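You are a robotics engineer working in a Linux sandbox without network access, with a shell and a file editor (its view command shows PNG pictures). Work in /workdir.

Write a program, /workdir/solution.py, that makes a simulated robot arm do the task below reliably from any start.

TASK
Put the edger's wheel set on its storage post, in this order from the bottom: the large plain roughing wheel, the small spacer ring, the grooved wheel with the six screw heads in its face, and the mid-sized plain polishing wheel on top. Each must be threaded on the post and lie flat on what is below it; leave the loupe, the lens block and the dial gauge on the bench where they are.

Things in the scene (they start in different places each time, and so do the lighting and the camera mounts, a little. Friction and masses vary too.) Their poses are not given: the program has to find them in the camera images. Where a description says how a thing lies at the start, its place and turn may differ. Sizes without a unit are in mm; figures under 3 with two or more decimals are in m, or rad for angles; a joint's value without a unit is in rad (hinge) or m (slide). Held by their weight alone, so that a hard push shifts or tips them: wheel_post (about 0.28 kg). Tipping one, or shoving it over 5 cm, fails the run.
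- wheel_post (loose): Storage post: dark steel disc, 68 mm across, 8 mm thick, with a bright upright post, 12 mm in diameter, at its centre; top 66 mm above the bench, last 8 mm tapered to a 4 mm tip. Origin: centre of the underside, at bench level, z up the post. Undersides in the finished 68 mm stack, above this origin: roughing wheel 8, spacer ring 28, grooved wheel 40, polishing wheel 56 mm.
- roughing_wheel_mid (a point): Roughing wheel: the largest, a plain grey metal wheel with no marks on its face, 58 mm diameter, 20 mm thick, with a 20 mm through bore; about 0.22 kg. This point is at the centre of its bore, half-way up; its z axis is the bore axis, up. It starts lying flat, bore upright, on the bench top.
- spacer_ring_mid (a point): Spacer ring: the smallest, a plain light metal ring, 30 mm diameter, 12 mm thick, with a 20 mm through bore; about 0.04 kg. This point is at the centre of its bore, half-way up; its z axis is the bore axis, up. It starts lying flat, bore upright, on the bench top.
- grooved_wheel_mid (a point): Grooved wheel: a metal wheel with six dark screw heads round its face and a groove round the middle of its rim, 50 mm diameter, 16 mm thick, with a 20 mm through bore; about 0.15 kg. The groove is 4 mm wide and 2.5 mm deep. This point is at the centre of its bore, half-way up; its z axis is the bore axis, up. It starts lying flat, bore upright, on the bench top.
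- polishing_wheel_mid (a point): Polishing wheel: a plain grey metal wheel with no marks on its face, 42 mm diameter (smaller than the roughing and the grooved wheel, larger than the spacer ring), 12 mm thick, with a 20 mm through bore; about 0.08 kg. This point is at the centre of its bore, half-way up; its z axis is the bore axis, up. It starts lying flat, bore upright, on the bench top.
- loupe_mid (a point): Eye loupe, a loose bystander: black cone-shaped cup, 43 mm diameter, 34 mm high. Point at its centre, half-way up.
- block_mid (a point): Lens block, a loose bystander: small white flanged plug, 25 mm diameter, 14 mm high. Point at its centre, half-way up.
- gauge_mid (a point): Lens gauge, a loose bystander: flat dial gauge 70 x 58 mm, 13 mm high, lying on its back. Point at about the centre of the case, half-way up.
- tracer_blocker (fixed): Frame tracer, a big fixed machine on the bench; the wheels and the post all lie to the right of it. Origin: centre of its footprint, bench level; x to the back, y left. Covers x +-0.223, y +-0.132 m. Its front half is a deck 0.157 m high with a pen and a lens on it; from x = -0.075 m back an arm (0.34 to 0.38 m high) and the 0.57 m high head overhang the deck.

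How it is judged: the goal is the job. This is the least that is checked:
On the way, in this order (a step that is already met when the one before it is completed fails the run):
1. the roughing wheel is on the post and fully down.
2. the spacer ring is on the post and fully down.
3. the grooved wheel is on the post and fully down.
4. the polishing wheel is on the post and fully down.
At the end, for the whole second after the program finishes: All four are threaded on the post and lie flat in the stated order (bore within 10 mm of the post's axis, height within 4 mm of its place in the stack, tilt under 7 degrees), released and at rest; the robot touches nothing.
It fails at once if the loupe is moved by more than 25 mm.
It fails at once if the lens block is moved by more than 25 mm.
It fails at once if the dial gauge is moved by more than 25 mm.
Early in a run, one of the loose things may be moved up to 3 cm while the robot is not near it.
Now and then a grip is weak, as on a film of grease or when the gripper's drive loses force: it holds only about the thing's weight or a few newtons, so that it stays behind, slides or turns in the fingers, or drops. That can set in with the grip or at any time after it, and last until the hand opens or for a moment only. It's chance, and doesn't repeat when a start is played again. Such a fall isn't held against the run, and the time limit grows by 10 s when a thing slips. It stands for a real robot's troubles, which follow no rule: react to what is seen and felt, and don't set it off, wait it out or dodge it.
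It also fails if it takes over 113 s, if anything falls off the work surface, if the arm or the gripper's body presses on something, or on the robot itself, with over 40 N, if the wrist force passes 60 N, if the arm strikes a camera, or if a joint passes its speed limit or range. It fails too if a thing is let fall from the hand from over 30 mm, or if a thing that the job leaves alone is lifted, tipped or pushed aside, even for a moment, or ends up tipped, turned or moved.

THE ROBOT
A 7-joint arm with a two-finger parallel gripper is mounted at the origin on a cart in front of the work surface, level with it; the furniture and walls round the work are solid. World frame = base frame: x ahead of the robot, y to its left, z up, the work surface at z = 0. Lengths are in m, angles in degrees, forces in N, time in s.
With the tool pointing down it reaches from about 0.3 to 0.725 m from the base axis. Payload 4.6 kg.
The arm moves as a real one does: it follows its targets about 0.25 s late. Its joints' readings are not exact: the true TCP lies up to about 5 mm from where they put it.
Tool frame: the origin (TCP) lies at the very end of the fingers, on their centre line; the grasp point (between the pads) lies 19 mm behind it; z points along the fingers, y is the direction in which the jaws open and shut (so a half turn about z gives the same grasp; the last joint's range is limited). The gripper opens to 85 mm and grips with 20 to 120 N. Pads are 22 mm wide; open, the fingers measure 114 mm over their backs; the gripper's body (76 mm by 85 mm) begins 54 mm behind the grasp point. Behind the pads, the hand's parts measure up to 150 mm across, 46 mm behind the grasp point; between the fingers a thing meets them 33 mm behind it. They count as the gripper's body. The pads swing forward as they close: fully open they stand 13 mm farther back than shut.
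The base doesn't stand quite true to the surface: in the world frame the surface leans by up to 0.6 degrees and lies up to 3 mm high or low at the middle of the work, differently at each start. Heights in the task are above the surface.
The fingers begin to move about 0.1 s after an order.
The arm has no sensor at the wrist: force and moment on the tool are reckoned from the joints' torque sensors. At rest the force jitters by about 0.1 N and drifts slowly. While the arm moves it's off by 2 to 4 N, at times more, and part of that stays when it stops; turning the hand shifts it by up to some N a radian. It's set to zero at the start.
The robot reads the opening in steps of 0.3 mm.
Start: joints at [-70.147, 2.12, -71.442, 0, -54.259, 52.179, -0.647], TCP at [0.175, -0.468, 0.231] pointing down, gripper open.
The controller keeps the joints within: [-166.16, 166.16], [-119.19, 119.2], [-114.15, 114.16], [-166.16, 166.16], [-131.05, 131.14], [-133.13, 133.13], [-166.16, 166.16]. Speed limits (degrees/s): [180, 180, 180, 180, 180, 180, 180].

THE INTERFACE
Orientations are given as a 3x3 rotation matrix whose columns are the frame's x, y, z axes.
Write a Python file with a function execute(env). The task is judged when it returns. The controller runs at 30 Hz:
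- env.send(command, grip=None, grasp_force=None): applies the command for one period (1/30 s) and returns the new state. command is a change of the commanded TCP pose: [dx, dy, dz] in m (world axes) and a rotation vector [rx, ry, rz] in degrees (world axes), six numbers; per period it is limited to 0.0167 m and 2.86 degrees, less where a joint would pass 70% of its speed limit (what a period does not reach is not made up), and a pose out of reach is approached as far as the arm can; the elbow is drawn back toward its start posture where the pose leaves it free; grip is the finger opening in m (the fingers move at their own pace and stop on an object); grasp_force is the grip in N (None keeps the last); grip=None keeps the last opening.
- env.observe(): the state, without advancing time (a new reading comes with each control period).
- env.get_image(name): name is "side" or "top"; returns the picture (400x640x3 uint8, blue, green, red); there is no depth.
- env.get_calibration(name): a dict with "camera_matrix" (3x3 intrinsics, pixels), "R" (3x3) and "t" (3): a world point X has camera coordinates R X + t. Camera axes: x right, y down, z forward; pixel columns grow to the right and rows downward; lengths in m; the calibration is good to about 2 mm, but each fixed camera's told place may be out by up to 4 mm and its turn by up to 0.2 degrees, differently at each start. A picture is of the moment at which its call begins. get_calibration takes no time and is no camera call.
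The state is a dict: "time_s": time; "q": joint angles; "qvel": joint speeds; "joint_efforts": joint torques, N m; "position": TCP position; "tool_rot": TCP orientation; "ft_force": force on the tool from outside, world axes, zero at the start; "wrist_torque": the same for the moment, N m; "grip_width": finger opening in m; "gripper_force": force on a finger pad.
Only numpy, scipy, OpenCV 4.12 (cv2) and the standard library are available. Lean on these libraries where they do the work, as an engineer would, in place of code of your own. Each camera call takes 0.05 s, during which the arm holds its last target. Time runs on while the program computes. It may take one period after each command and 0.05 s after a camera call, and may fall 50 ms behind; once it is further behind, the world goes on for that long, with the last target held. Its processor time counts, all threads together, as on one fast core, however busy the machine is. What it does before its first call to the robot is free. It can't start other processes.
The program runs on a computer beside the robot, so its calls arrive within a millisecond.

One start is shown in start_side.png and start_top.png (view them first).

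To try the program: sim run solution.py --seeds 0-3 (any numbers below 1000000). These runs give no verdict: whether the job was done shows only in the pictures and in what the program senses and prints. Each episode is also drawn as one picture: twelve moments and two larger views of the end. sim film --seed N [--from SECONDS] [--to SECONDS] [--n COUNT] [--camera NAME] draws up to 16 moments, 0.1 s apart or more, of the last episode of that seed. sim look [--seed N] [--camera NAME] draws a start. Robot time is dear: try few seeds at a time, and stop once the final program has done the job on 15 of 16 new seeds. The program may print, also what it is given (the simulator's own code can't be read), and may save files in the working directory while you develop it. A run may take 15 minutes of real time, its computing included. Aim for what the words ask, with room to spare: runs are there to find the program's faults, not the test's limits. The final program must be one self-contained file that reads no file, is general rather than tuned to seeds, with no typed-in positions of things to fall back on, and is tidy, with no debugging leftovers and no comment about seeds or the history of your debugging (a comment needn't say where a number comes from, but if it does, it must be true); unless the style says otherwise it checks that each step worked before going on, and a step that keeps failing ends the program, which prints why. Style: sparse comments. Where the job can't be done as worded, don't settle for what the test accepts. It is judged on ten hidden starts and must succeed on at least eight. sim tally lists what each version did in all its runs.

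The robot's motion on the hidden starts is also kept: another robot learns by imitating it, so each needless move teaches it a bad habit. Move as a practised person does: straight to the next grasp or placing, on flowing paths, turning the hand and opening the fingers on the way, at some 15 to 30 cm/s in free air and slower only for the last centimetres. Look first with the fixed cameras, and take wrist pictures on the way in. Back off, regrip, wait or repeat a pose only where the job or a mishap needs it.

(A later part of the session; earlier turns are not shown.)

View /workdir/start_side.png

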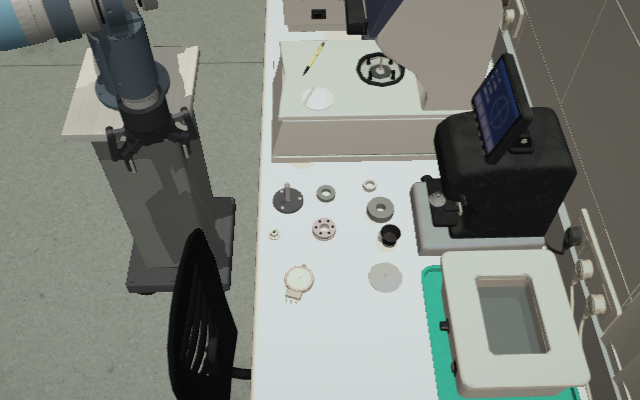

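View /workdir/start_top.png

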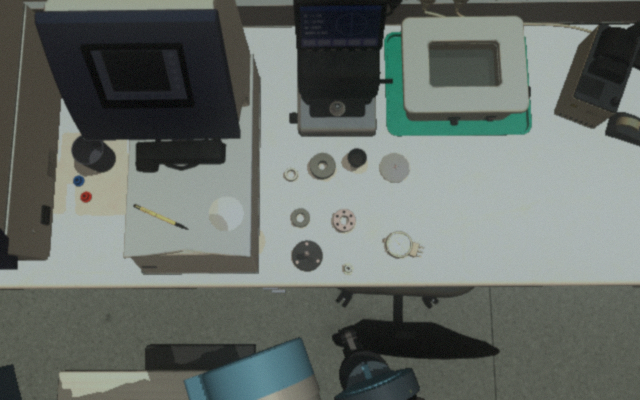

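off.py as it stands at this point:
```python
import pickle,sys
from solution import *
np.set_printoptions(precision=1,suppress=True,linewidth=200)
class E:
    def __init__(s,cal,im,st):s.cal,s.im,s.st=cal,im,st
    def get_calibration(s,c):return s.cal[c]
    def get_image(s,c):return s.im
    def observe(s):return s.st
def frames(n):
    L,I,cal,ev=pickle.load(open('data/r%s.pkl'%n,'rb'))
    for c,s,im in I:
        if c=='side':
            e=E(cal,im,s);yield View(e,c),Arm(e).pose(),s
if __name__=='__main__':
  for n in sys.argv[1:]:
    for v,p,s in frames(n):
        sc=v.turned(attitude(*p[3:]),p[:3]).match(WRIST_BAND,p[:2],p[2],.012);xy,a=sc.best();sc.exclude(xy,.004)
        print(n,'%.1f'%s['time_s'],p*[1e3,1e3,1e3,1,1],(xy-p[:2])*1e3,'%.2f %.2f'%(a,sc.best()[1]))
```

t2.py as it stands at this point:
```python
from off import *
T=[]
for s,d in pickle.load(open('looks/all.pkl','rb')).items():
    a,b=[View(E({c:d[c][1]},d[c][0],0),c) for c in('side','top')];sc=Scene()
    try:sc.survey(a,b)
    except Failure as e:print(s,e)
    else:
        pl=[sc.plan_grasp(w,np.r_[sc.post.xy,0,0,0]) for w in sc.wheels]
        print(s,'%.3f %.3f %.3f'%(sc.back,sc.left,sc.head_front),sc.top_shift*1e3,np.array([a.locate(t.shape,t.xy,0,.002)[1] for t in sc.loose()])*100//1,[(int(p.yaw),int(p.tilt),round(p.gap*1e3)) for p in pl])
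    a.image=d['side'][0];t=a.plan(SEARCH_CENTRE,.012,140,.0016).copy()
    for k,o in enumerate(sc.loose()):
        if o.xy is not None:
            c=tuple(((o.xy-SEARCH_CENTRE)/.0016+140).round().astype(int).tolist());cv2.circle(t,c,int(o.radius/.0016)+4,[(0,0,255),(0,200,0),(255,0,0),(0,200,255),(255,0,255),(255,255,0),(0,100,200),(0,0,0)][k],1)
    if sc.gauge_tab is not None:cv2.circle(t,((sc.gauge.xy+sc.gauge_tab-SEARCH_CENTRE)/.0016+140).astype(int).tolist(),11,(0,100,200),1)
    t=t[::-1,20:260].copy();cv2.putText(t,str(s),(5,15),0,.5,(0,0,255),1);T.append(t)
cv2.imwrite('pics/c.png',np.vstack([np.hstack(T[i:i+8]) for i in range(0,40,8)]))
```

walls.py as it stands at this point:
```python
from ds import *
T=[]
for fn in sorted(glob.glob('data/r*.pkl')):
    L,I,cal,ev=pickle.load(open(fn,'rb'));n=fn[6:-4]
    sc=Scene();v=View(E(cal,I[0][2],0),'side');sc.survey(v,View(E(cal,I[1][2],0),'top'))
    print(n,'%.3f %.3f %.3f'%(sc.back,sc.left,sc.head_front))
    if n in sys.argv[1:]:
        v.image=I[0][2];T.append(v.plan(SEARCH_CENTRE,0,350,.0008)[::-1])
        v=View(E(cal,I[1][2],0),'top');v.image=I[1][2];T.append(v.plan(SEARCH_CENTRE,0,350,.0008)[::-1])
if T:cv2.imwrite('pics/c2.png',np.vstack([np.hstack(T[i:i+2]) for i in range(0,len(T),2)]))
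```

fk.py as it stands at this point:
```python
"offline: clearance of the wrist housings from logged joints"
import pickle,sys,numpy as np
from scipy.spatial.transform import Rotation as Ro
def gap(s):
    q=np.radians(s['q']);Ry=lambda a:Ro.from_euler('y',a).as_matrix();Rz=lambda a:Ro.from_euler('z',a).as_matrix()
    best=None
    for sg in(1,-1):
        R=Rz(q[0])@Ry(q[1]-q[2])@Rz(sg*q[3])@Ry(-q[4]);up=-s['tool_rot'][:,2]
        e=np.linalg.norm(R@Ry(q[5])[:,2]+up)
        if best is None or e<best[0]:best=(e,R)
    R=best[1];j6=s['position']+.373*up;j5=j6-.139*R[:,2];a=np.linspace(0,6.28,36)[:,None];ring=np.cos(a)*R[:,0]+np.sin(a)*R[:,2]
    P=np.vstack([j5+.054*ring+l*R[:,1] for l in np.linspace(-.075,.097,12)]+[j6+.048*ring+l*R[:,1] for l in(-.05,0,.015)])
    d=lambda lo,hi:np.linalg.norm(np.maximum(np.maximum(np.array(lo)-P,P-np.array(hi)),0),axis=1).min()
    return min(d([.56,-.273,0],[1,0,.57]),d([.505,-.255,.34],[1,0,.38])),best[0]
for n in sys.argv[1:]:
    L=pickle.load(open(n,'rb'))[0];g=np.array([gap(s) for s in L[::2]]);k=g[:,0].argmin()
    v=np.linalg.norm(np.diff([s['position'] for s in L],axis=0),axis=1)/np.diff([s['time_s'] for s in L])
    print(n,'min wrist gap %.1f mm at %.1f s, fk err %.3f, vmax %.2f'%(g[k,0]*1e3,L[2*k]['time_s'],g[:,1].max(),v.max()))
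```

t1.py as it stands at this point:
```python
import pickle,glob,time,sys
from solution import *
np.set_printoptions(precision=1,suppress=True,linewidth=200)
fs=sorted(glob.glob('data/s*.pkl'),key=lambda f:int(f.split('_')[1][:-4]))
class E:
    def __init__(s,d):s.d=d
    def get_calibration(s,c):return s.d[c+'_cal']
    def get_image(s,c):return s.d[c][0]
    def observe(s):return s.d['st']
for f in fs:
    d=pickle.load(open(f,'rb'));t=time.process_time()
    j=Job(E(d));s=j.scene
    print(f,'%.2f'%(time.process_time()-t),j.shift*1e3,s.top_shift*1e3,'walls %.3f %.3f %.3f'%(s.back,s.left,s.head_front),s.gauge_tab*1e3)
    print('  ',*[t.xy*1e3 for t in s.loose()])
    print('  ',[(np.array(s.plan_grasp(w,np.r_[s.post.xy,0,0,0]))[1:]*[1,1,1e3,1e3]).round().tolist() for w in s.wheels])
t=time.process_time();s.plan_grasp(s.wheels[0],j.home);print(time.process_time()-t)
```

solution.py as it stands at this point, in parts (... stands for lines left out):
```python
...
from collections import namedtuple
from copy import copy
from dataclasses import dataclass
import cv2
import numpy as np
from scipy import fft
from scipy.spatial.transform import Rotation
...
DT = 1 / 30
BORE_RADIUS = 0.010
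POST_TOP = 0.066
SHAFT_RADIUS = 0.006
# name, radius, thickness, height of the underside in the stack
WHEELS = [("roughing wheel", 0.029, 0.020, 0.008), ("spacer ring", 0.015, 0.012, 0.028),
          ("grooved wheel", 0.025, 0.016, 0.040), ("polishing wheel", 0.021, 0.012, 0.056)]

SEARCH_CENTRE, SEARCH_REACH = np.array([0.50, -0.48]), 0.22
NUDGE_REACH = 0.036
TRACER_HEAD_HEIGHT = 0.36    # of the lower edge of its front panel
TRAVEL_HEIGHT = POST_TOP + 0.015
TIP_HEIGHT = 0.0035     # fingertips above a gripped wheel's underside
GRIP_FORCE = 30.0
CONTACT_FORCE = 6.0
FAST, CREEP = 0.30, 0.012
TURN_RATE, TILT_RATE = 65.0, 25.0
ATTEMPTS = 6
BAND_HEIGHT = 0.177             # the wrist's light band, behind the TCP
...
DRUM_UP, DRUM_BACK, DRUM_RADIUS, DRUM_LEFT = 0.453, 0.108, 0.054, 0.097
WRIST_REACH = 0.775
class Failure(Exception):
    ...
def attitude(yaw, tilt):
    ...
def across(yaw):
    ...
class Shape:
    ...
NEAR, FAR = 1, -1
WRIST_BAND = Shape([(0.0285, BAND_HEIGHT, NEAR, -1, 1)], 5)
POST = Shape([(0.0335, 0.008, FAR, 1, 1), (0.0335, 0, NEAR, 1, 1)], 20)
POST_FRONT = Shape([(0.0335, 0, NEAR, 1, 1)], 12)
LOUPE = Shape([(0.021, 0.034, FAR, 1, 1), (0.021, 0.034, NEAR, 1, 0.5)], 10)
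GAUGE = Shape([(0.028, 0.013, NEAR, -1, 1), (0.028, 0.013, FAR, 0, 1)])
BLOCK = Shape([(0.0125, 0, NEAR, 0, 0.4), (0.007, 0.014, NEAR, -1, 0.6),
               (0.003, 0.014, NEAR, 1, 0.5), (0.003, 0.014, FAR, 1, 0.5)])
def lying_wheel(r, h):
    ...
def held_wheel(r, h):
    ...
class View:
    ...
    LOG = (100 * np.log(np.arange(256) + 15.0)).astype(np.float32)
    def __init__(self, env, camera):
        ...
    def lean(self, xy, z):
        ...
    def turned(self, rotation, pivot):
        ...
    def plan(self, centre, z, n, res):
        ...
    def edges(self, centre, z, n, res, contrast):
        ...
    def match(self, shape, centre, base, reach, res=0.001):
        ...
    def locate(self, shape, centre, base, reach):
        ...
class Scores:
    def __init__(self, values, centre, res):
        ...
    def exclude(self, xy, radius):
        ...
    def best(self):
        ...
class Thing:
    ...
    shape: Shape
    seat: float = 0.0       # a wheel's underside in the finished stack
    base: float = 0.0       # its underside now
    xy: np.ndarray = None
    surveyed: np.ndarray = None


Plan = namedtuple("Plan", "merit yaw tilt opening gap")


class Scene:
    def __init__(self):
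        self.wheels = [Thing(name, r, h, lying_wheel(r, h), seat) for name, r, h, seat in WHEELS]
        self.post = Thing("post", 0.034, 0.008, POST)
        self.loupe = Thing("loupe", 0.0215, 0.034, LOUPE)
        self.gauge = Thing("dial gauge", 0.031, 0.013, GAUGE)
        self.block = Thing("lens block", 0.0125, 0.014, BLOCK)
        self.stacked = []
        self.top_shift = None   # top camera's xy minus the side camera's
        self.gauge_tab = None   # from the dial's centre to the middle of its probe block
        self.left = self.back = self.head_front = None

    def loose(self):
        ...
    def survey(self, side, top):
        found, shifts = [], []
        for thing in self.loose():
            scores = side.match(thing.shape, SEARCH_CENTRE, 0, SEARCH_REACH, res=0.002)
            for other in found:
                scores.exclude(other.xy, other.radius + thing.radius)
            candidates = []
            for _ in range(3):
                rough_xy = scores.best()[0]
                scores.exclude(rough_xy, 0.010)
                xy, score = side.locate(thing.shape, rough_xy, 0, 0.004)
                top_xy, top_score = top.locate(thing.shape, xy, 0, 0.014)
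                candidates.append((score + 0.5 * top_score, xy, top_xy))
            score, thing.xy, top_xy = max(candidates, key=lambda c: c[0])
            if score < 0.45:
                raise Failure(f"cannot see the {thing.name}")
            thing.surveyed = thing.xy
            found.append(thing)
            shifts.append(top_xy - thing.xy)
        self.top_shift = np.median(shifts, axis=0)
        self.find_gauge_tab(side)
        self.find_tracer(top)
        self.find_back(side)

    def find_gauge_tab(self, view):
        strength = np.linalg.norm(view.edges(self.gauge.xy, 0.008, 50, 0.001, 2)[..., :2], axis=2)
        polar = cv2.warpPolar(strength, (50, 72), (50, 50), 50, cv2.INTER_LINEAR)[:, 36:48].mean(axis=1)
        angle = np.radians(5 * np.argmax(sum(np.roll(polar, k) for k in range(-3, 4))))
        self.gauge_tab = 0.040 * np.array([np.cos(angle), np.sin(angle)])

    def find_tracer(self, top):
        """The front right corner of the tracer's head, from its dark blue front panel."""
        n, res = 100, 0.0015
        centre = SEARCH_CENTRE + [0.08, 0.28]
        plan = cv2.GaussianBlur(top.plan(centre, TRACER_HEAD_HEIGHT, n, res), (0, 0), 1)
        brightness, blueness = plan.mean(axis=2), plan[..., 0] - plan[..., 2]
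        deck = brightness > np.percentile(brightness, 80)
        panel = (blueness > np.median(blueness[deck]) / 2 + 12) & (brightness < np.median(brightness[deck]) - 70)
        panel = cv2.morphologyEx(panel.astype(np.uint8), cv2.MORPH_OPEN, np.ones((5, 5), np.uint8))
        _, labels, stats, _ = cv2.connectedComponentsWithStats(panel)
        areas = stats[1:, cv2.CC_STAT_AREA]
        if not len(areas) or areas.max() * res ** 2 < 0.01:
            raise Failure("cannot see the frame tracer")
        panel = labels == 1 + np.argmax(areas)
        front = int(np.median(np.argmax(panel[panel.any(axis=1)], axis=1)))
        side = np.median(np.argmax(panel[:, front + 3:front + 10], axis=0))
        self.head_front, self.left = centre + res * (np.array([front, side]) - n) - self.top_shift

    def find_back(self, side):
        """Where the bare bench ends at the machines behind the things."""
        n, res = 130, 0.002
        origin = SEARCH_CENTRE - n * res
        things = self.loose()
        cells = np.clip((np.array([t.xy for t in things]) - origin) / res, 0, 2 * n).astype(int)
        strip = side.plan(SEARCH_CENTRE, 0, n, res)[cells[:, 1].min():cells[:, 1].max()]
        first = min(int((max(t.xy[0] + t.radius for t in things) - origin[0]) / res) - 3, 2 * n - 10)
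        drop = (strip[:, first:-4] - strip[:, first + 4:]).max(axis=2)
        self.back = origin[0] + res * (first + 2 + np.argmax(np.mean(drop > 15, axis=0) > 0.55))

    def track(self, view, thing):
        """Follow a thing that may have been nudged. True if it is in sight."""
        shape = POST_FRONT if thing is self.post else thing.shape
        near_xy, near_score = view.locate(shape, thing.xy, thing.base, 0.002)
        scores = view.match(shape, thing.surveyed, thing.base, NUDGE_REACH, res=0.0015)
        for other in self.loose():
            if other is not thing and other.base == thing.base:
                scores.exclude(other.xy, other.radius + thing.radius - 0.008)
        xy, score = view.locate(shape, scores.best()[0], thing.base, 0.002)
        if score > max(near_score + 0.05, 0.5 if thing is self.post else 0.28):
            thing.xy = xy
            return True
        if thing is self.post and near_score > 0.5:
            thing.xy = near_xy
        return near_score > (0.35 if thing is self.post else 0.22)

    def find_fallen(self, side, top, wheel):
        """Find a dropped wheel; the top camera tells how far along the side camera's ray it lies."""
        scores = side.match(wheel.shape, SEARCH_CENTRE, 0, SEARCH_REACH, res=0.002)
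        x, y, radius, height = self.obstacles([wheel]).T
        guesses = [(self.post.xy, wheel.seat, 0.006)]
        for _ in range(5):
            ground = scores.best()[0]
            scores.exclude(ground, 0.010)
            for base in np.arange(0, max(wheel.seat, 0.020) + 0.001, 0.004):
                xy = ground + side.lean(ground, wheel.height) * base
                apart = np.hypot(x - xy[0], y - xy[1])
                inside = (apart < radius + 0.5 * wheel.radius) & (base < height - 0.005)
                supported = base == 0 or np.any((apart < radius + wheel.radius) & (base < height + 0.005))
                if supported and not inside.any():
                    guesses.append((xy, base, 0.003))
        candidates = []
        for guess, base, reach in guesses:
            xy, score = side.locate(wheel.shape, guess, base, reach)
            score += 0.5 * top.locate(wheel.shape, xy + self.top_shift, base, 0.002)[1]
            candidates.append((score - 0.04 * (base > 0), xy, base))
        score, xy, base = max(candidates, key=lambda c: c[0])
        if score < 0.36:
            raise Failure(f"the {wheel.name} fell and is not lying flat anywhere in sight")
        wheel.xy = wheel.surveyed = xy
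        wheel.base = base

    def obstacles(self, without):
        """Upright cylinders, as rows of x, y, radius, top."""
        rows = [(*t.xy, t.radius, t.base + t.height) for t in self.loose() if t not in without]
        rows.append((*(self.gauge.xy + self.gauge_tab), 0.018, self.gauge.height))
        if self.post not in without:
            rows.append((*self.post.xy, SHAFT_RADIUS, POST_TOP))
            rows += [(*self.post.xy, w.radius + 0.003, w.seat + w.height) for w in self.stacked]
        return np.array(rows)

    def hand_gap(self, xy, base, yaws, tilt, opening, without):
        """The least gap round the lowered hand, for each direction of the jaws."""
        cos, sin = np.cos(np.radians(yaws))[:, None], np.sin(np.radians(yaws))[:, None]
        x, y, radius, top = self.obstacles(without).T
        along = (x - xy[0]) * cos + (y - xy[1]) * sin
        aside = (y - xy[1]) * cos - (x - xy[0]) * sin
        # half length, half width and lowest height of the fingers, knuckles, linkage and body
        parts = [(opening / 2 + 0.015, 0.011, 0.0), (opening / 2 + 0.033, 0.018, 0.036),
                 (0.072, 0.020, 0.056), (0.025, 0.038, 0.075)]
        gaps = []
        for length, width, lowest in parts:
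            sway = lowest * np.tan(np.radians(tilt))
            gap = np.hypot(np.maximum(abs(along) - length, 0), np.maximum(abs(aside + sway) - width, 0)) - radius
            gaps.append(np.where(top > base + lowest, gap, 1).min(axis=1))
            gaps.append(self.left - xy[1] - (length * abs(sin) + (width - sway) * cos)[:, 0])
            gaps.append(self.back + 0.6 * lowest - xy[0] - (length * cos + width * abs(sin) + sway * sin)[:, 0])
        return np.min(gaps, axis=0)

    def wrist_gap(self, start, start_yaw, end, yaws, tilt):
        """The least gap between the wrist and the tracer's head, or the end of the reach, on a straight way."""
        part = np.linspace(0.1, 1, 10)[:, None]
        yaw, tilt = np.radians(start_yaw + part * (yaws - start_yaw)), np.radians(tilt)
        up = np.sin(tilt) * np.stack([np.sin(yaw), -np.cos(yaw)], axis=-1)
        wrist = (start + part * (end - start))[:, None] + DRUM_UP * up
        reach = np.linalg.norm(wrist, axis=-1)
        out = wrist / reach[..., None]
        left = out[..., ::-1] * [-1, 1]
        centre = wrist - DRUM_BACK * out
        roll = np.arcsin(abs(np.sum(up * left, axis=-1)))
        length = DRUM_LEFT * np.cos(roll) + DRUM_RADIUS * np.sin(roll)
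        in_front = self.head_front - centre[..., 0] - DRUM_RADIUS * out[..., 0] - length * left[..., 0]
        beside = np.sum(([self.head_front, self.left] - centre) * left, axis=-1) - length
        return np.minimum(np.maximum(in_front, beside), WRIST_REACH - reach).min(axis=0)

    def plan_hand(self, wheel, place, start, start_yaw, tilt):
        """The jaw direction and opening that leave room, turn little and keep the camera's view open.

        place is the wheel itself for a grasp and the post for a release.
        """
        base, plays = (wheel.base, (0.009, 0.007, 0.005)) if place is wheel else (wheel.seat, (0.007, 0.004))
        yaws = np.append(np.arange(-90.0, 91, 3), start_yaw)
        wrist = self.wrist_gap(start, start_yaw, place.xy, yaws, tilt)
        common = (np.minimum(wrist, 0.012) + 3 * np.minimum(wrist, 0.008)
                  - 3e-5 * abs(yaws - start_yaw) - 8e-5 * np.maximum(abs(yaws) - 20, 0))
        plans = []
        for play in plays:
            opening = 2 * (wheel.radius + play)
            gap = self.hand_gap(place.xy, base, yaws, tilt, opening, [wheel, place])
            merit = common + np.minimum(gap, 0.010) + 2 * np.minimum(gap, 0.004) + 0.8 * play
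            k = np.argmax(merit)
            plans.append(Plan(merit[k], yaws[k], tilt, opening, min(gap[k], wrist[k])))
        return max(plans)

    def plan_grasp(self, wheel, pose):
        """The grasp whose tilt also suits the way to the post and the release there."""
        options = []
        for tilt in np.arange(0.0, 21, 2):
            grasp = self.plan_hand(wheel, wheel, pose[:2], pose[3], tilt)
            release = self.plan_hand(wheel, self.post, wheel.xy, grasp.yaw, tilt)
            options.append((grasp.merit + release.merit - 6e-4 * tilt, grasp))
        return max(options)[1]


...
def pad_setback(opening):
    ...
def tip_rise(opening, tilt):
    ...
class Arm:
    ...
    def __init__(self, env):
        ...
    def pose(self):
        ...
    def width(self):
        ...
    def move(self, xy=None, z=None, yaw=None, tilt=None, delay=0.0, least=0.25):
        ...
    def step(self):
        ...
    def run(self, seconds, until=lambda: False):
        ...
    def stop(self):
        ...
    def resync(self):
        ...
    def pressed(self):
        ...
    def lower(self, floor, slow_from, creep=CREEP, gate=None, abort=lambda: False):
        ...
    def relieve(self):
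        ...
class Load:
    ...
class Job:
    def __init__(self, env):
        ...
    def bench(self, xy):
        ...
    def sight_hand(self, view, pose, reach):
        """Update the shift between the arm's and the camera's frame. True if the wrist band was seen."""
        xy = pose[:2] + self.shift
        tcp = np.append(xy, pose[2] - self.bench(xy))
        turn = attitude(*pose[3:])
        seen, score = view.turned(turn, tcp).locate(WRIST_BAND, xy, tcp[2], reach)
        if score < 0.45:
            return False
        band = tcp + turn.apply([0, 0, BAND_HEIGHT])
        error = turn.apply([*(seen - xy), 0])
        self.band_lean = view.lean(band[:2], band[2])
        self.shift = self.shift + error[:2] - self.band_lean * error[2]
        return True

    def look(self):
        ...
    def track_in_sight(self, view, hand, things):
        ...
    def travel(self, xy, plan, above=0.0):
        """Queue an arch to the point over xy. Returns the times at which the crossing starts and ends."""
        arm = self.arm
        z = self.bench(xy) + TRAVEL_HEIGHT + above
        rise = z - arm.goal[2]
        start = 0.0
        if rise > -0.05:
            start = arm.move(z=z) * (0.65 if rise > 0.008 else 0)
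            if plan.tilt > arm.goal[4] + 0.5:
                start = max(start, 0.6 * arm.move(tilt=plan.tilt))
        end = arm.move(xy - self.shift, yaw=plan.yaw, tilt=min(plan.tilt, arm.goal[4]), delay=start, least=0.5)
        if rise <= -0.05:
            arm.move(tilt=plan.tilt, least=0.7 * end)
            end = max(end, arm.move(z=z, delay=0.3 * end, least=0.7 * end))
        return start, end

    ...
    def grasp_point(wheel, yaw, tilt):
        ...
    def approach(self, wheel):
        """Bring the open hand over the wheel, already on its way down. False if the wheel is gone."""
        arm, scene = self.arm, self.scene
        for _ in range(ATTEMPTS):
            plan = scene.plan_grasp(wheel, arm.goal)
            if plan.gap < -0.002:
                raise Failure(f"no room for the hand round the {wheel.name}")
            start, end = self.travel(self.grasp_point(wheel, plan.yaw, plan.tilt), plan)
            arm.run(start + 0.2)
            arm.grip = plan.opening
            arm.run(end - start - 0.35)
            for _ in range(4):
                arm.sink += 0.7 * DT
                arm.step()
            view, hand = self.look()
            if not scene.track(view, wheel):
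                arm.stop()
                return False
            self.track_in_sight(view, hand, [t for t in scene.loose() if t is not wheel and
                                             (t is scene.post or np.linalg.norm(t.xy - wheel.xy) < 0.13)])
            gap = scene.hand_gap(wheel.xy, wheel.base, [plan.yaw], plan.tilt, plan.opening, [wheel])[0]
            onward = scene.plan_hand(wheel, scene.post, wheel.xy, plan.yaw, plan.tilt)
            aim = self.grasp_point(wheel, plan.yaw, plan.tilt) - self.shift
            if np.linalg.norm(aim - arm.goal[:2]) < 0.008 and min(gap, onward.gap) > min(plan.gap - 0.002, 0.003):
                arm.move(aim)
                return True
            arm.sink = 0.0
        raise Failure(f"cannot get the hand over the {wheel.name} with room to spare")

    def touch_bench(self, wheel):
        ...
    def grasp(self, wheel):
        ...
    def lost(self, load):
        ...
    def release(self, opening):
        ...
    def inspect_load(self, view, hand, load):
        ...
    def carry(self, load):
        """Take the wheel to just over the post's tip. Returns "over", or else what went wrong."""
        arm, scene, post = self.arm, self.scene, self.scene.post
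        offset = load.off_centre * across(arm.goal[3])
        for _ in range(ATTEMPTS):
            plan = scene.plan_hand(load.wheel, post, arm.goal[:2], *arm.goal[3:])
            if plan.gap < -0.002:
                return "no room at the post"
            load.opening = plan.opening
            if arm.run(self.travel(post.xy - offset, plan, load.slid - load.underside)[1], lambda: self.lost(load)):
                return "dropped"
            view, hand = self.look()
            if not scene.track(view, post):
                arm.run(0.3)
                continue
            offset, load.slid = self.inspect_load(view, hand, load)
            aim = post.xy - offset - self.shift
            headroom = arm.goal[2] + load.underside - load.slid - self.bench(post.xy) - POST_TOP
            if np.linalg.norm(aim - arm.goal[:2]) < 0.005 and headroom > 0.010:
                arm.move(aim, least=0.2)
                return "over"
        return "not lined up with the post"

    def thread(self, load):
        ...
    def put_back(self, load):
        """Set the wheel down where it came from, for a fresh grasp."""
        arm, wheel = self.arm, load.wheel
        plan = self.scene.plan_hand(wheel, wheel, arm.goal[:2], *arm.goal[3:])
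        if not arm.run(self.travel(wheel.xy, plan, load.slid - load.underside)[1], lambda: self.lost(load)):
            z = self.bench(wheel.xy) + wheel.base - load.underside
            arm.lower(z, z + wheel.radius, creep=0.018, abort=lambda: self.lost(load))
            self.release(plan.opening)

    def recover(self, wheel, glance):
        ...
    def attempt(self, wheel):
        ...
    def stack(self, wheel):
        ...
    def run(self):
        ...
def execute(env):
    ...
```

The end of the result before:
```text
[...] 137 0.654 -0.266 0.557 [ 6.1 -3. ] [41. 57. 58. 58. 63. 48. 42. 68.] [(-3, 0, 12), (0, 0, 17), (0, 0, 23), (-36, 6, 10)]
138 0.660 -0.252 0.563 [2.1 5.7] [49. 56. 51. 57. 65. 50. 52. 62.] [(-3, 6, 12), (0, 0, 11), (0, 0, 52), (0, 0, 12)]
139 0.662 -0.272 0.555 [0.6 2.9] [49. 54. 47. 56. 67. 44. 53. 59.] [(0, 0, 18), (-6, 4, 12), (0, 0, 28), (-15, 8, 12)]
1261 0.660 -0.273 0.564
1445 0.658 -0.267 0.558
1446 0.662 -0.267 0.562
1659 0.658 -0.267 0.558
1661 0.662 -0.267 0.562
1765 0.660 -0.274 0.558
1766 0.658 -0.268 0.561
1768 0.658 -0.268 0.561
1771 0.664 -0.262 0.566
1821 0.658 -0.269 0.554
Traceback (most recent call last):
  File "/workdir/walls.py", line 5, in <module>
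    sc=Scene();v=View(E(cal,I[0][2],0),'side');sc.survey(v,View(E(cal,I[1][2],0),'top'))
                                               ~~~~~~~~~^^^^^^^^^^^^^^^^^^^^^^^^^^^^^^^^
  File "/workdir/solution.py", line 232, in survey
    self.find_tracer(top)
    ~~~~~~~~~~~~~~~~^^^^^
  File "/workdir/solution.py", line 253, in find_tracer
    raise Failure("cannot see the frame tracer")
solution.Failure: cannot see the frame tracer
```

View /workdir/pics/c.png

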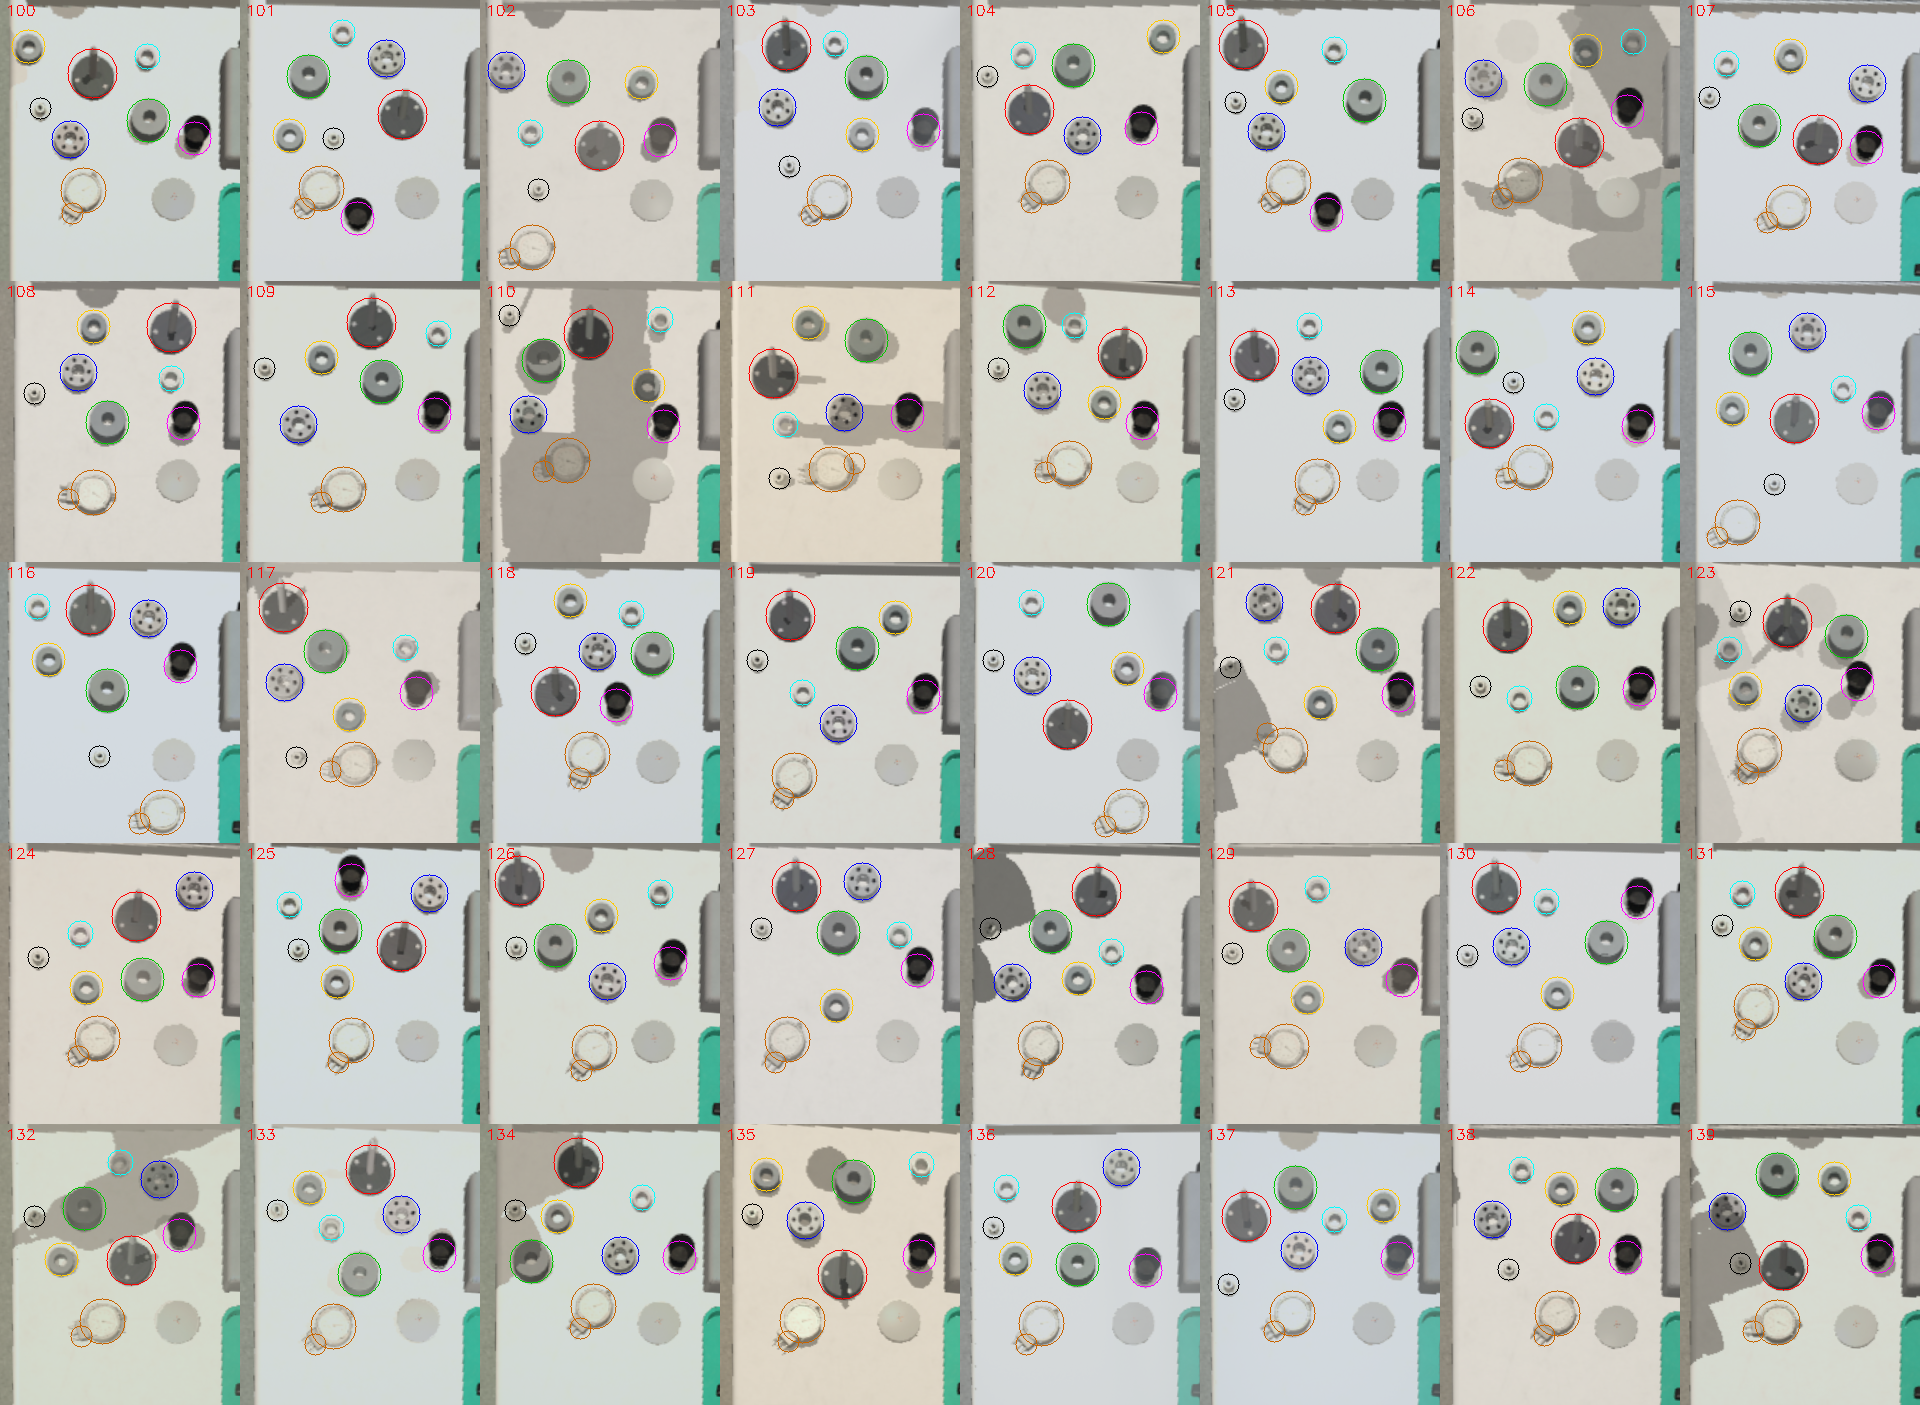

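```bash
cd /workdir; python3 - <<'E'
s=open('solution.py').read()
def rep(a,b):
    global s
    assert a in s,a
    s=s.replace(a,b)
def between(a,b,new):
    global s
    i=s.index(a);j=s.index(b,i);s=s[:i]+new+s[j:]
between("    def find_tracer","    def track(",'''    def find_tracer(self, top):
        """The front right corner of the tracer's head: a wide dark panel over the light deck."""
        n, res = 100, 0.0015
        centre = SEARCH_CENTRE + [0.08, 0.33]
        plan = cv2.GaussianBlur(top.plan(centre, TRACER_HEAD_HEIGHT, n, res).mean(axis=2), (0, 0), 1)
        wide = cv2.morphologyEx(plan, cv2.MORPH_CLOSE, np.ones((105, 3), np.uint8))[40:160].mean(axis=0)
        drop = wide[:-4] - wide[4:]
        if drop.max() < 30:
            raise Failure("cannot see the frame tracer")
        front = np.argmax(drop) + 2
        along = plan[:60, front + 2:front + 9].mean(axis=1)
        side = np.argmax(along[:-3] - along[3:]) + 1.5
        self.head_front, self.left = centre + res * (np.array([front, side]) - n) - self.top_shift

    def find_machines(self, top):
        """The low front of the machines behind the things, and their taller part, as rows of cylinders."""
        n, res = 130, 0.002
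        origin = SEARCH_CENTRE - n * res
        plan = top.plan(SEARCH_CENTRE + self.top_shift, 0, n, res)[:int((self.left - 0.02 - origin[1]) / res)]
        first = min(int((max(t.xy[0] + t.radius for t in self.loose()) - origin[0]) / res) - 3, 2 * n - 15)
        darkens = (plan[:, first:-4] - plan[:, first + 4:]).max(axis=2) > 15
        share = darkens[n // 2:].mean(axis=0)
        edge = np.argmax(share > 0.7 * share.max())
        rows = np.flatnonzero(np.convolve(darkens[:, edge:edge + 6].any(axis=1), np.ones(10), "valid") > 9)
        x, y = origin + res * np.array([first + edge + 3, rows.max() + 10 if len(rows) else len(plan)])
        self.machines = [(x + back + 0.02, y + beyond - 0.015 * k, 0.02, height)
                         for back, beyond, height in ((0, 0, 0.035), (0.03, 0.02, 0.2)) for k in range(1, 20)]

''')
rep("self.find_back(side)","self.find_machines(top)")
rep("        self.left = self.back = self.head_front = None\n","        self.left = self.head_front = None  # y of the tracer's side, x of its head's front\n        self.machines = []\n")
rep("        return np.array(rows)\n","        return np.array(rows + self.machines)\n")
between("            gaps.append(self.back","        return np.min(gaps","")
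rep("np.array([0.50, -0.48]), 0.22","np.array([0.49, -0.49]), 0.23")
rep("            if score < 0.45:\n                raise Failure(f\"cannot see the {thing","            if score < 0.45 and (thing is self.post or thing in self.wheels):\n                raise Failure(f\"cannot see the {thing")
open('solution.py','w').write(s)
E
cat > t3.py <<'E'
from off import *
import glob,solution,builtins
D=[(s,[View(E({c:d[c][1]},d[c][0],0),c) for c in('side','top')]) for s,d in pickle.load(open('looks/all.pkl','rb')).items()]
for fn in sorted(glob.glob('data/r*.pkl')):
    L,I,cal,ev=pickle.load(open(fn,'rb'));D.append((fn[6:-4],[View(E(cal,I[k][2],0),c) for k,c in enumerate(('side','top'))]))
M=[]
def mx(*a,**k):
    if 'key' in k:c=sorted(x[0] for x in a[0]);M.append((c[-1],c[-1]-c[-2]))
    return builtins.max(*a,**k)
solution.max=mx
for s,(a,b) in D:
    sc=Scene();M.clear();sc.survey(a,b);m=np.array(M)
    pl=[sc.plan_grasp(w,np.r_[sc.post.xy,0,0,0]) for w in sc.wheels]
    print(s,'%.3f %.3f | %.3f %.3f'%(sc.machines[0][0]-.02,sc.machines[0][1]+.015,sc.left,sc.head_front),(m[:,1]*100).astype(int),'%.2f'%m[:,0].min(),[(int(p.yaw),int(p.tilt),round(p.gap*1e3)) for p in pl if p.gap<.008 or p.tilt>14])
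E
python3 t3.py
```

```text
100 0.658 -0.342 | -0.266 0.556 [38 52 29 40 53 42 28 43] 0.67 []
101 0.662 -0.340 | -0.267 0.556 [39 50 25 31 35 42 37 29] 0.70 []
102 0.654 -0.350 | -0.271 0.546 [32 49 17 49 60 39 36 49] 0.57 []
103 0.664 -0.342 | -0.263 0.561 [39 50 17 49 50 35 27 35] 0.63 [(-24, 0, 5)]
104 0.664 -0.350 | -0.266 0.562 [39 50 21 33 36 39 37 32] 0.68 [(-36, 20, 4)]
105 0.658 -0.348 | -0.271 0.555 [35 51 24 38 32 39 31 39] 0.63 []
106 0.666 -0.348 | -0.262 0.563 [39 41 30 47 42 52 19 39] 0.63 [(-36, 12, 2)]
107 0.666 -0.356 | -0.272 0.563 [40 49 10 33 53 41 28 35] 0.66 []
108 0.666 -0.348 | -0.269 0.563 [38 49 26 44 53 36 29 38] 0.65 []
109 0.660 -0.344 | -0.265 0.559 [38 51 23 42 40 41 35 35] 0.73 [(-63, 14, 8)]
110 0.658 -0.348 | -0.270 0.553 [31 42 19 32 51 31 17 35] 0.63 [(-9, 16, 14)]
111 0.664 -0.346 | -0.265 0.554 [41 40 11 49 41 36 39 28] 0.67 []
112 0.664 -0.344 | -0.269 0.561 [35 42 26 35 58 44 37 38] 0.64 []
113 0.668 -0.346 | -0.271 0.564 [35 54 20 23 34 38 22 28] 0.62 []
114 0.664 -0.348 | -0.270 0.557 [37 54 21 38 40 33 35 22] 0.65 []
115 0.664 -0.348 | -0.271 0.562 [33 50 18 39 56 32 20 39] 0.57 []
116 0.656 -0.350 | -0.269 0.554 [32 51 21 33 39 39 36 43] 0.58 []
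117 0.656 -0.354 | -0.271 0.551 [34 36 23 16 51 39 14 34] 0.59 []
118 0.664 -0.346 | -0.268 0.557 [42 49 34 47 37 46 35 19] 0.70 []
119 0.662 -0.354 | -0.276 0.557 [32 53 27 28 36 35 24 38] 0.66 []
120 0.666 -0.344 | -0.266 0.564 [39 43 19 25 38 32 19 30] 0.62 []
121 0.662 -0.340 | -0.269 0.561 [30 43 25 47 40 29 29 16] 0.63 []
122 0.664 -0.344 | -0.265 0.562 [38 50 25 50 35 36 38 34] 0.67 []
123 0.664 -0.338 | -0.262 0.561 [42 34 24 41 37 41 24 36] 0.66 []
124 0.662 -0.354 | -0.273 0.556 [36 60 24 40 59 40 28 39] 0.63 [(-30, 16, 10)]
125 0.666 -0.346 | -0.265 0.555 [36 58 26 41 41 28 29 41] 0.65 []
126 0.658 -0.342 | -0.263 0.556 [41 51 25 40 56 41 28 33] 0.69 []
127 0.664 -0.346 | -0.265 0.555 [36 55 26 51 40 49 38 28] 0.65 []
128 0.664 -0.352 | -0.275 0.558 [35 47 19 34 55 38 29 10] 0.57 []
129 0.664 -0.356 | -0.278 0.559 [38 44 24 31 61 46 37 35] 0.62 []
130 0.656 -0.344 | -0.272 0.552 [36 41 19 28 35 46 28 43] 0.65 []
131 0.668 -0.348 | -0.268 0.565 [36 47 20 32 53 51 26 44] 0.67 []
132 0.664 -0.350 | -0.270 0.559 [40 48 21 42 56 41 40 21] 0.63 []
133 0.666 -0.346 | -0.266 0.562 [30 35 18 45 40 36  7 15] 0.57 []
134 0.668 -0.352 | -0.270 0.557 [39 50 27 47 52 36 33 21] 0.69 []
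135 0.666 -0.340 | -0.264 0.561 [39 39 33 37 59 35 24 36] 0.63 [(-39, 14, -3)]
136 0.658 -0.352 | -0.271 0.548 [32 45 24 40 60 33 30 27] 0.57 []
137 0.658 -0.344 | -0.269 0.555 [34 48 23 42 57 39 24 40] 0.59 []
138 0.664 -0.356 | -0.277 0.559 [36 47 25 30 56 48 36 29] 0.64 []
139 0.662 -0.356 | -0.276 0.553 [32 47 18 29 40 33 33 39] 0.66 []
1261 0.664 -0.354 | -0.275 0.562 [34 43 26 30 55 53 28 29] 0.64 []
1445 0.660 -0.346 | -0.270 0.556 [42 54 24 49 38 34 27 35] 0.69 []
1446 0.666 -0.344 | -0.270 0.559 [32 42 29 45 46 41 13 43] 0.67 [(0, 16, 14), (-9, 16, 10)]
1659 0.660 -0.346 | -0.270 0.556 [42 54 24 49 38 34 27 35] 0.69 []
1661 0.666 -0.344 | -0.270 0.559 [32 42 29 45 46 41 13 43] 0.67 [(0, 16, 14), (-9, 16, 10)]
1765 0.664 -0.356 | -0.277 0.557 [36 46 28 23 31 45 26 37] 0.65 []
1766 0.660 -0.350 | -0.271 0.558 [36 53 23 28 55 37 28 27] 0.57 []
1768 0.660 -0.350 | -0.274 0.557 [35 43 21 33 52 36 32 43] 0.67 []
1771 0.668 -0.346 | -0.266 0.563 [36 50 15 43 55 41 26 34] 0.61 []
1821 0.662 -0.346 | -0.272 0.553 [42 46 29 37 62 36 36 29] 0.66 []
1832 0.662 -0.356 | -0.277 0.561 [34 57 17 30 56 36 30 44] 0.57 []
2049 0.658 -0.348 | -0.268 0.555 [34 49 21 41 50 43 26 45] 0.61 []
2052 0.662 -0.350 | -0.269 0.556 [31 43 14 49 60 34 39 28] 0.53 []
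2053 0.660 -0.344 | -0.267 0.559 [30 55 20 38 34 40 35 35] 0.49 []
2055 0.658 -0.348 | -0.268 0.551 [38 44 20 27 53 32 24 33] 0.63 []
```

```bash
cd /workdir; sed -i 's/if score < 0.45 and (thing/if score < 0.35 and (thing/; s/if score < 0.36:/if score < 0.33:/' solution.py; cat > ik.py <<'E'
from off import *
from scipy.optimize import minimize
exec(open('fk.py').read().split('for n in sys')[0])
Ry=lambda a:Ro.from_euler('y',a).as_matrix();Rz=lambda a:Ro.from_euler('z',a).as_matrix()
q0=np.radians([-70.147,2.12,-71.442,0,-54.259,52.179,-.647])
def FK(q,sg=1):
    R=Rz(q[0])@Ry(q[1]);p=np.array([0,0,.301])+.277*R[:,2];R=R@Ry(-q[2]);p=p+.396*R[:,2];R=R@Rz(sg*q[3])@Ry(-q[4]);p=p+.139*R[:,2]+.0056*R[:,1];R=R@Ry(q[5]);return p+.373*R[:,2],R
def IK(p,yaw,tilt):
    up=attitude(yaw,tilt).apply([0,0,1])
    def c(q):x,R=FK(q,SG);return np.r_[x-p,(R[:,2]+up)[:2]]
    r=minimize(lambda q:((q-q0[:6])**2).sum(),np.radians([-35,40,-50,0,-35,55]),constraints={'type':'eq','fun':c},method='SLSQP')
    T=np.zeros((3,3));T[:,2]=-up
    return dict(q=np.degrees(r.x),position=np.array(p),tool_rot=T,err=abs(c(r.x)).max())
L=pickle.load(open('data/r1661.pkl','rb'))[0];s=L[470]
SG=min((1,-1),key=lambda g:np.linalg.norm(FK(np.radians(s['q']),g)[0]-s['position']))
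p=Arm(E(0,0,s)).pose();print(s['q'],IK(p[:3],*p[3:])['q'])
D=pickle.load(open('looks/all.pkl','rb'))
for n in(104,106,109,110,124,135):
    d=D[n];sc=Scene();sc.survey(*[View(E({c:d[c][1]},d[c][0],0),c) for c in('side','top')]);w=max(sc.wheels,key=lambda w:w.xy.sum());pl=sc.plan_grasp(w,np.r_[sc.post.xy,0,0,0])
    y=np.array([pl.yaw]);S=[IK(np.r_[w.xy,z],pl.yaw,pl.tilt) for z in(0,.08)]
    print(n,w.name,w.xy*1e3,pl.yaw,pl.tilt,pl.opening,'hand',sc.hand_gap(w.xy,0,y,pl.tilt,pl.opening,[w])*1e3,'wrist',sc.wrist_gap(sc.post.xy,0,w.xy,y,pl.tilt)*1e3,'reach %.3f'%np.linalg.norm(w.xy+.453*attitude(pl.yaw,pl.tilt).apply([0,0,1])[:2]),'true',np.array([gap(s)[0] for s in S])*1e3,'left %.3f %.3f'%(sc.left,sc.head_front),S[1]['q'])
E
python3 ik.py
```

```text
[-39.1  42.6 -45.6  13.6 -34.3  60.7  77.5] [-39.1  42.9 -45.4  13.6 -34.4  60.3]
104 polishing wheel [ 632.4 -313.9] -36.0 20.0 0.06 hand [3.8] wrist [38.2] reach 0.697 true [30.6 32.3] left -0.266 0.562 [-39.5  42.1 -48.3  20.  -34.7  56.1]
106 spacer ring [ 616.2 -321.5] -36.0 12.0 0.048 hand [10.4] wrist [1.7] reach 0.688 true [0. 0.] left -0.262 0.563 [-35.8  39.7 -49.4  12.  -35.2  55.6]
109 spacer ring [ 624.4 -339.8] -63.0 14.0 0.048 hand [7.5] wrist [12.5] reach 0.655 true [13.2 17. ] left -0.265 0.559 [-37.   34.4 -56.7  12.7 -35.8  47. ]
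110 spacer ring [ 596.3 -317.4] -9.0 16.0 0.048 hand [22.3] wrist [13.8] reach 0.726 true [14.3 15.5] left -0.270 0.553 [-37.8  46.5 -41.2  14.2 -33.6  66.2]
124 grooved wheel [ 617.8 -331. ] -30.0 16.0 0.060000000000000005 hand [9.7] wrist [22.7] reach 0.708 true [24.2 24.7] left -0.273 0.556 [-38.7  43.8 -45.   15.8 -33.9  59.7]
135 spacer ring [ 629.9 -320.2] -39.0 14.0 0.048 hand [6.4] wrist [-2.8] reach 0.692 true [2.6 2.8] left -0.264 0.561 [-36.3  40.9 -48.3  14.  -34.5  55.6]
```

```bash
cd /workdir; python3 - <<'E'
s=open('solution.py').read()
def rep(a,b):
    global s
    assert a in s,a
    s=s.replace(a,b)
def between(a,b,new):
    global s
    i=s.index(a);j=s.index(b,i);s=s[:i]+new+s[j:]
rep("def wrist_gap(self, start, start_yaw, end, yaws, tilt):","def wrist_gap(self, start, end, yaws, tilt):")
between("        yaw, tilt = np.radians(start_yaw","        reach = np.linalg",'''        yaw = np.radians(start[3] + part * (yaws - start[3]))
        tilt = np.radians(start[4] + part * (tilt - start[4]))
        up = np.stack([np.sin(tilt) * np.sin(yaw), -np.sin(tilt) * np.cos(yaw)], axis=-1)
        wrist = (start[:2] + part * (end - start[:2]))[:, None] + DRUM_UP * up
''')
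rep("WRIST_REACH - reach).min","2 * (WRIST_REACH - reach)).min")
rep("def plan_hand(self, wheel, place, start, start_yaw, tilt):","def plan_hand(self, wheel, place, start, tilt):")
rep("place is the wheel itself for a grasp and the post for a release.","place is the wheel itself for a grasp and the post for a release; start is the pose to come from.")
rep("np.arange(-90.0, 91, 3), start_yaw)","np.arange(-90.0, 91, 3), start[3])");rep("self.wrist_gap(start, start_yaw,","self.wrist_gap(start,");rep("abs(yaws - start_yaw)","abs(yaws - start[3])")
rep('"merit yaw tilt opening gap")','"merit yaw tilt opening gap tilt_first", defaults=[False])')
between("            grasp = self.plan_hand(wheel, wheel, pose","        return max(options)[1]",'''            grasp = self.plan_hand(wheel, wheel, pose, tilt)
            if tilt > pose[4] + 1 and grasp.gap < 0.010:
                early = self.plan_hand(wheel, wheel, np.append(pose[:4], tilt), tilt)
                grasp = max(grasp, early._replace(merit=early.merit - 0.001, tilt_first=True))
            options.append((grasp.merit + self.plan_release(wheel, grasp).merit - 6e-4 * tilt, grasp))
''')
rep("    def plan_grasp(self, wheel, pose):",'''    def plan_release(self, wheel, grasp):
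        return self.plan_hand(wheel, self.post, np.array([*wheel.xy, 0, grasp.yaw, grasp.tilt]), grasp.tilt)

    def plan_grasp(self, wheel, pose):''')
rep("scene.plan_hand(wheel, scene.post, wheel.xy, plan.yaw, plan.tilt)","scene.plan_release(wheel, plan)")
rep("arm.goal[:2], *arm.goal[3:])\n            if plan.gap","arm.goal, arm.goal[4])\n            if plan.gap")
rep("plan_hand(wheel, wheel, arm.goal[:2], *arm.goal[3:])","plan_hand(wheel, wheel, arm.goal, arm.goal[4])")
between("        start = 0.0\n        if rise","        return start, end",'''        from_above = rise < -0.05
        start = 0.0 if from_above else arm.move(z=z) * (0.65 if rise > 0.008 else 0)
        if plan.tilt_first:
            start = max(start, 0.7 * arm.move(tilt=plan.tilt))
        end = arm.move(xy - self.shift, yaw=plan.yaw, tilt=plan.tilt, delay=start, least=0.5)
        if from_above:
            end = max(end, arm.move(z=z, delay=0.3 * end, least=0.7 * end))
''')
rep("np.arange(0.0, 21, 2)","np.arange(0.0, 23, 2)")
open('solution.py','w').write(s)
E
sed -i "s/sc.wrist_gap(sc.post.xy,0,w.xy,y,pl.tilt)/pl.tilt_first,pl.gap/" ik.py; python3 ik.py; python3 t3.py | grep -v '\[\]$'; sed -i "s/,'walls.*head_front)//; s/\[1:\]\*\[1,1,1e3,1e3\]/[1:]*[1,1,1e3,1e3,1]/" t1.py; python3 t1.py | tail -1
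```

```text
[-39.1  42.6 -45.6  13.6 -34.3  60.7  77.5] [-39.1  42.9 -45.4  13.6 -34.4  60.3]
104 polishing wheel [ 632.4 -313.9] -36.0 22.0 0.06 hand [4.9] wrist False 4.94150318523753 reach 0.698 true [42.4 43.7] left -0.266 0.562 [-40.7  42.4 -48.5  21.9 -34.9  56. ]
106 spacer ring [ 616.2 -321.5] -15.0 14.0 0.048 hand [10.] wrist False 9.971467579802763 reach 0.727 true [0.7 3.4] left -0.262 0.563 [-36.4  47.3 -40.1  13.1 -32.3  65.3]
109 spacer ring [ 624.4 -339.8] -63.0 14.0 0.048 hand [7.5] wrist True 7.542095862993508 reach 0.655 true [13.2 17. ] left -0.265 0.559 [-37.   34.4 -56.7  12.7 -35.8  47. ]
110 spacer ring [ 596.3 -317.4] -12.0 18.0 0.048 hand [22.6] wrist False 12.46654819156323 reach 0.727 true [27.4 27.7] left -0.270 0.553 [-39.1  46.8 -41.4  16.2 -33.7  66.1]
124 grooved wheel [ 617.8 -331. ] -30.0 16.0 0.060000000000000005 hand [9.7] wrist True 9.658338542590812 reach 0.708 true [24.2 24.7] left -0.273 0.556 [-38.7  43.8 -45.   15.8 -33.9  59.7]
135 spacer ring [ 629.9 -320.2] -36.0 16.0 0.048 hand [6.2] wrist False 6.17499830367646 reach 0.698 true [12.6 13.3] left -0.264 0.561 [-37.5  42.1 -47.3  16.  -34.3  56.8]
103 0.664 -0.342 | -0.263 0.561 [39 50 17 49 50 35 27 35] 0.63 [(-24, 0, 5)]
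104 0.664 -0.350 | -0.266 0.562 [39 50 21 33 36 39 37 32] 0.68 [(-36, 22, 5)]
109 0.660 -0.344 | -0.265 0.559 [38 51 23 42 40 41 35 35] 0.73 [(-63, 14, 8)]
110 0.658 -0.348 | -0.270 0.553 [31 42 19 32 51 31 17 35] 0.63 [(-12, 18, 12)]
124 0.662 -0.354 | -0.273 0.556 [36 60 24 40 59 40 28 39] 0.63 [(-30, 16, 10)]
135 0.666 -0.340 | -0.264 0.561 [39 39 33 37 59 35 24 36] 0.63 [(-36, 16, 6)]
1446 0.666 -0.344 | -0.270 0.559 [32 42 29 45 46 41 13 43] 0.67 [(0, 16, 14), (-9, 16, 10)]
1661 0.666 -0.344 | -0.270 0.559 [32 42 29 45 46 41 13 43] 0.67 [(0, 16, 14), (-9, 16, 10)]
0.02930780599999938
```

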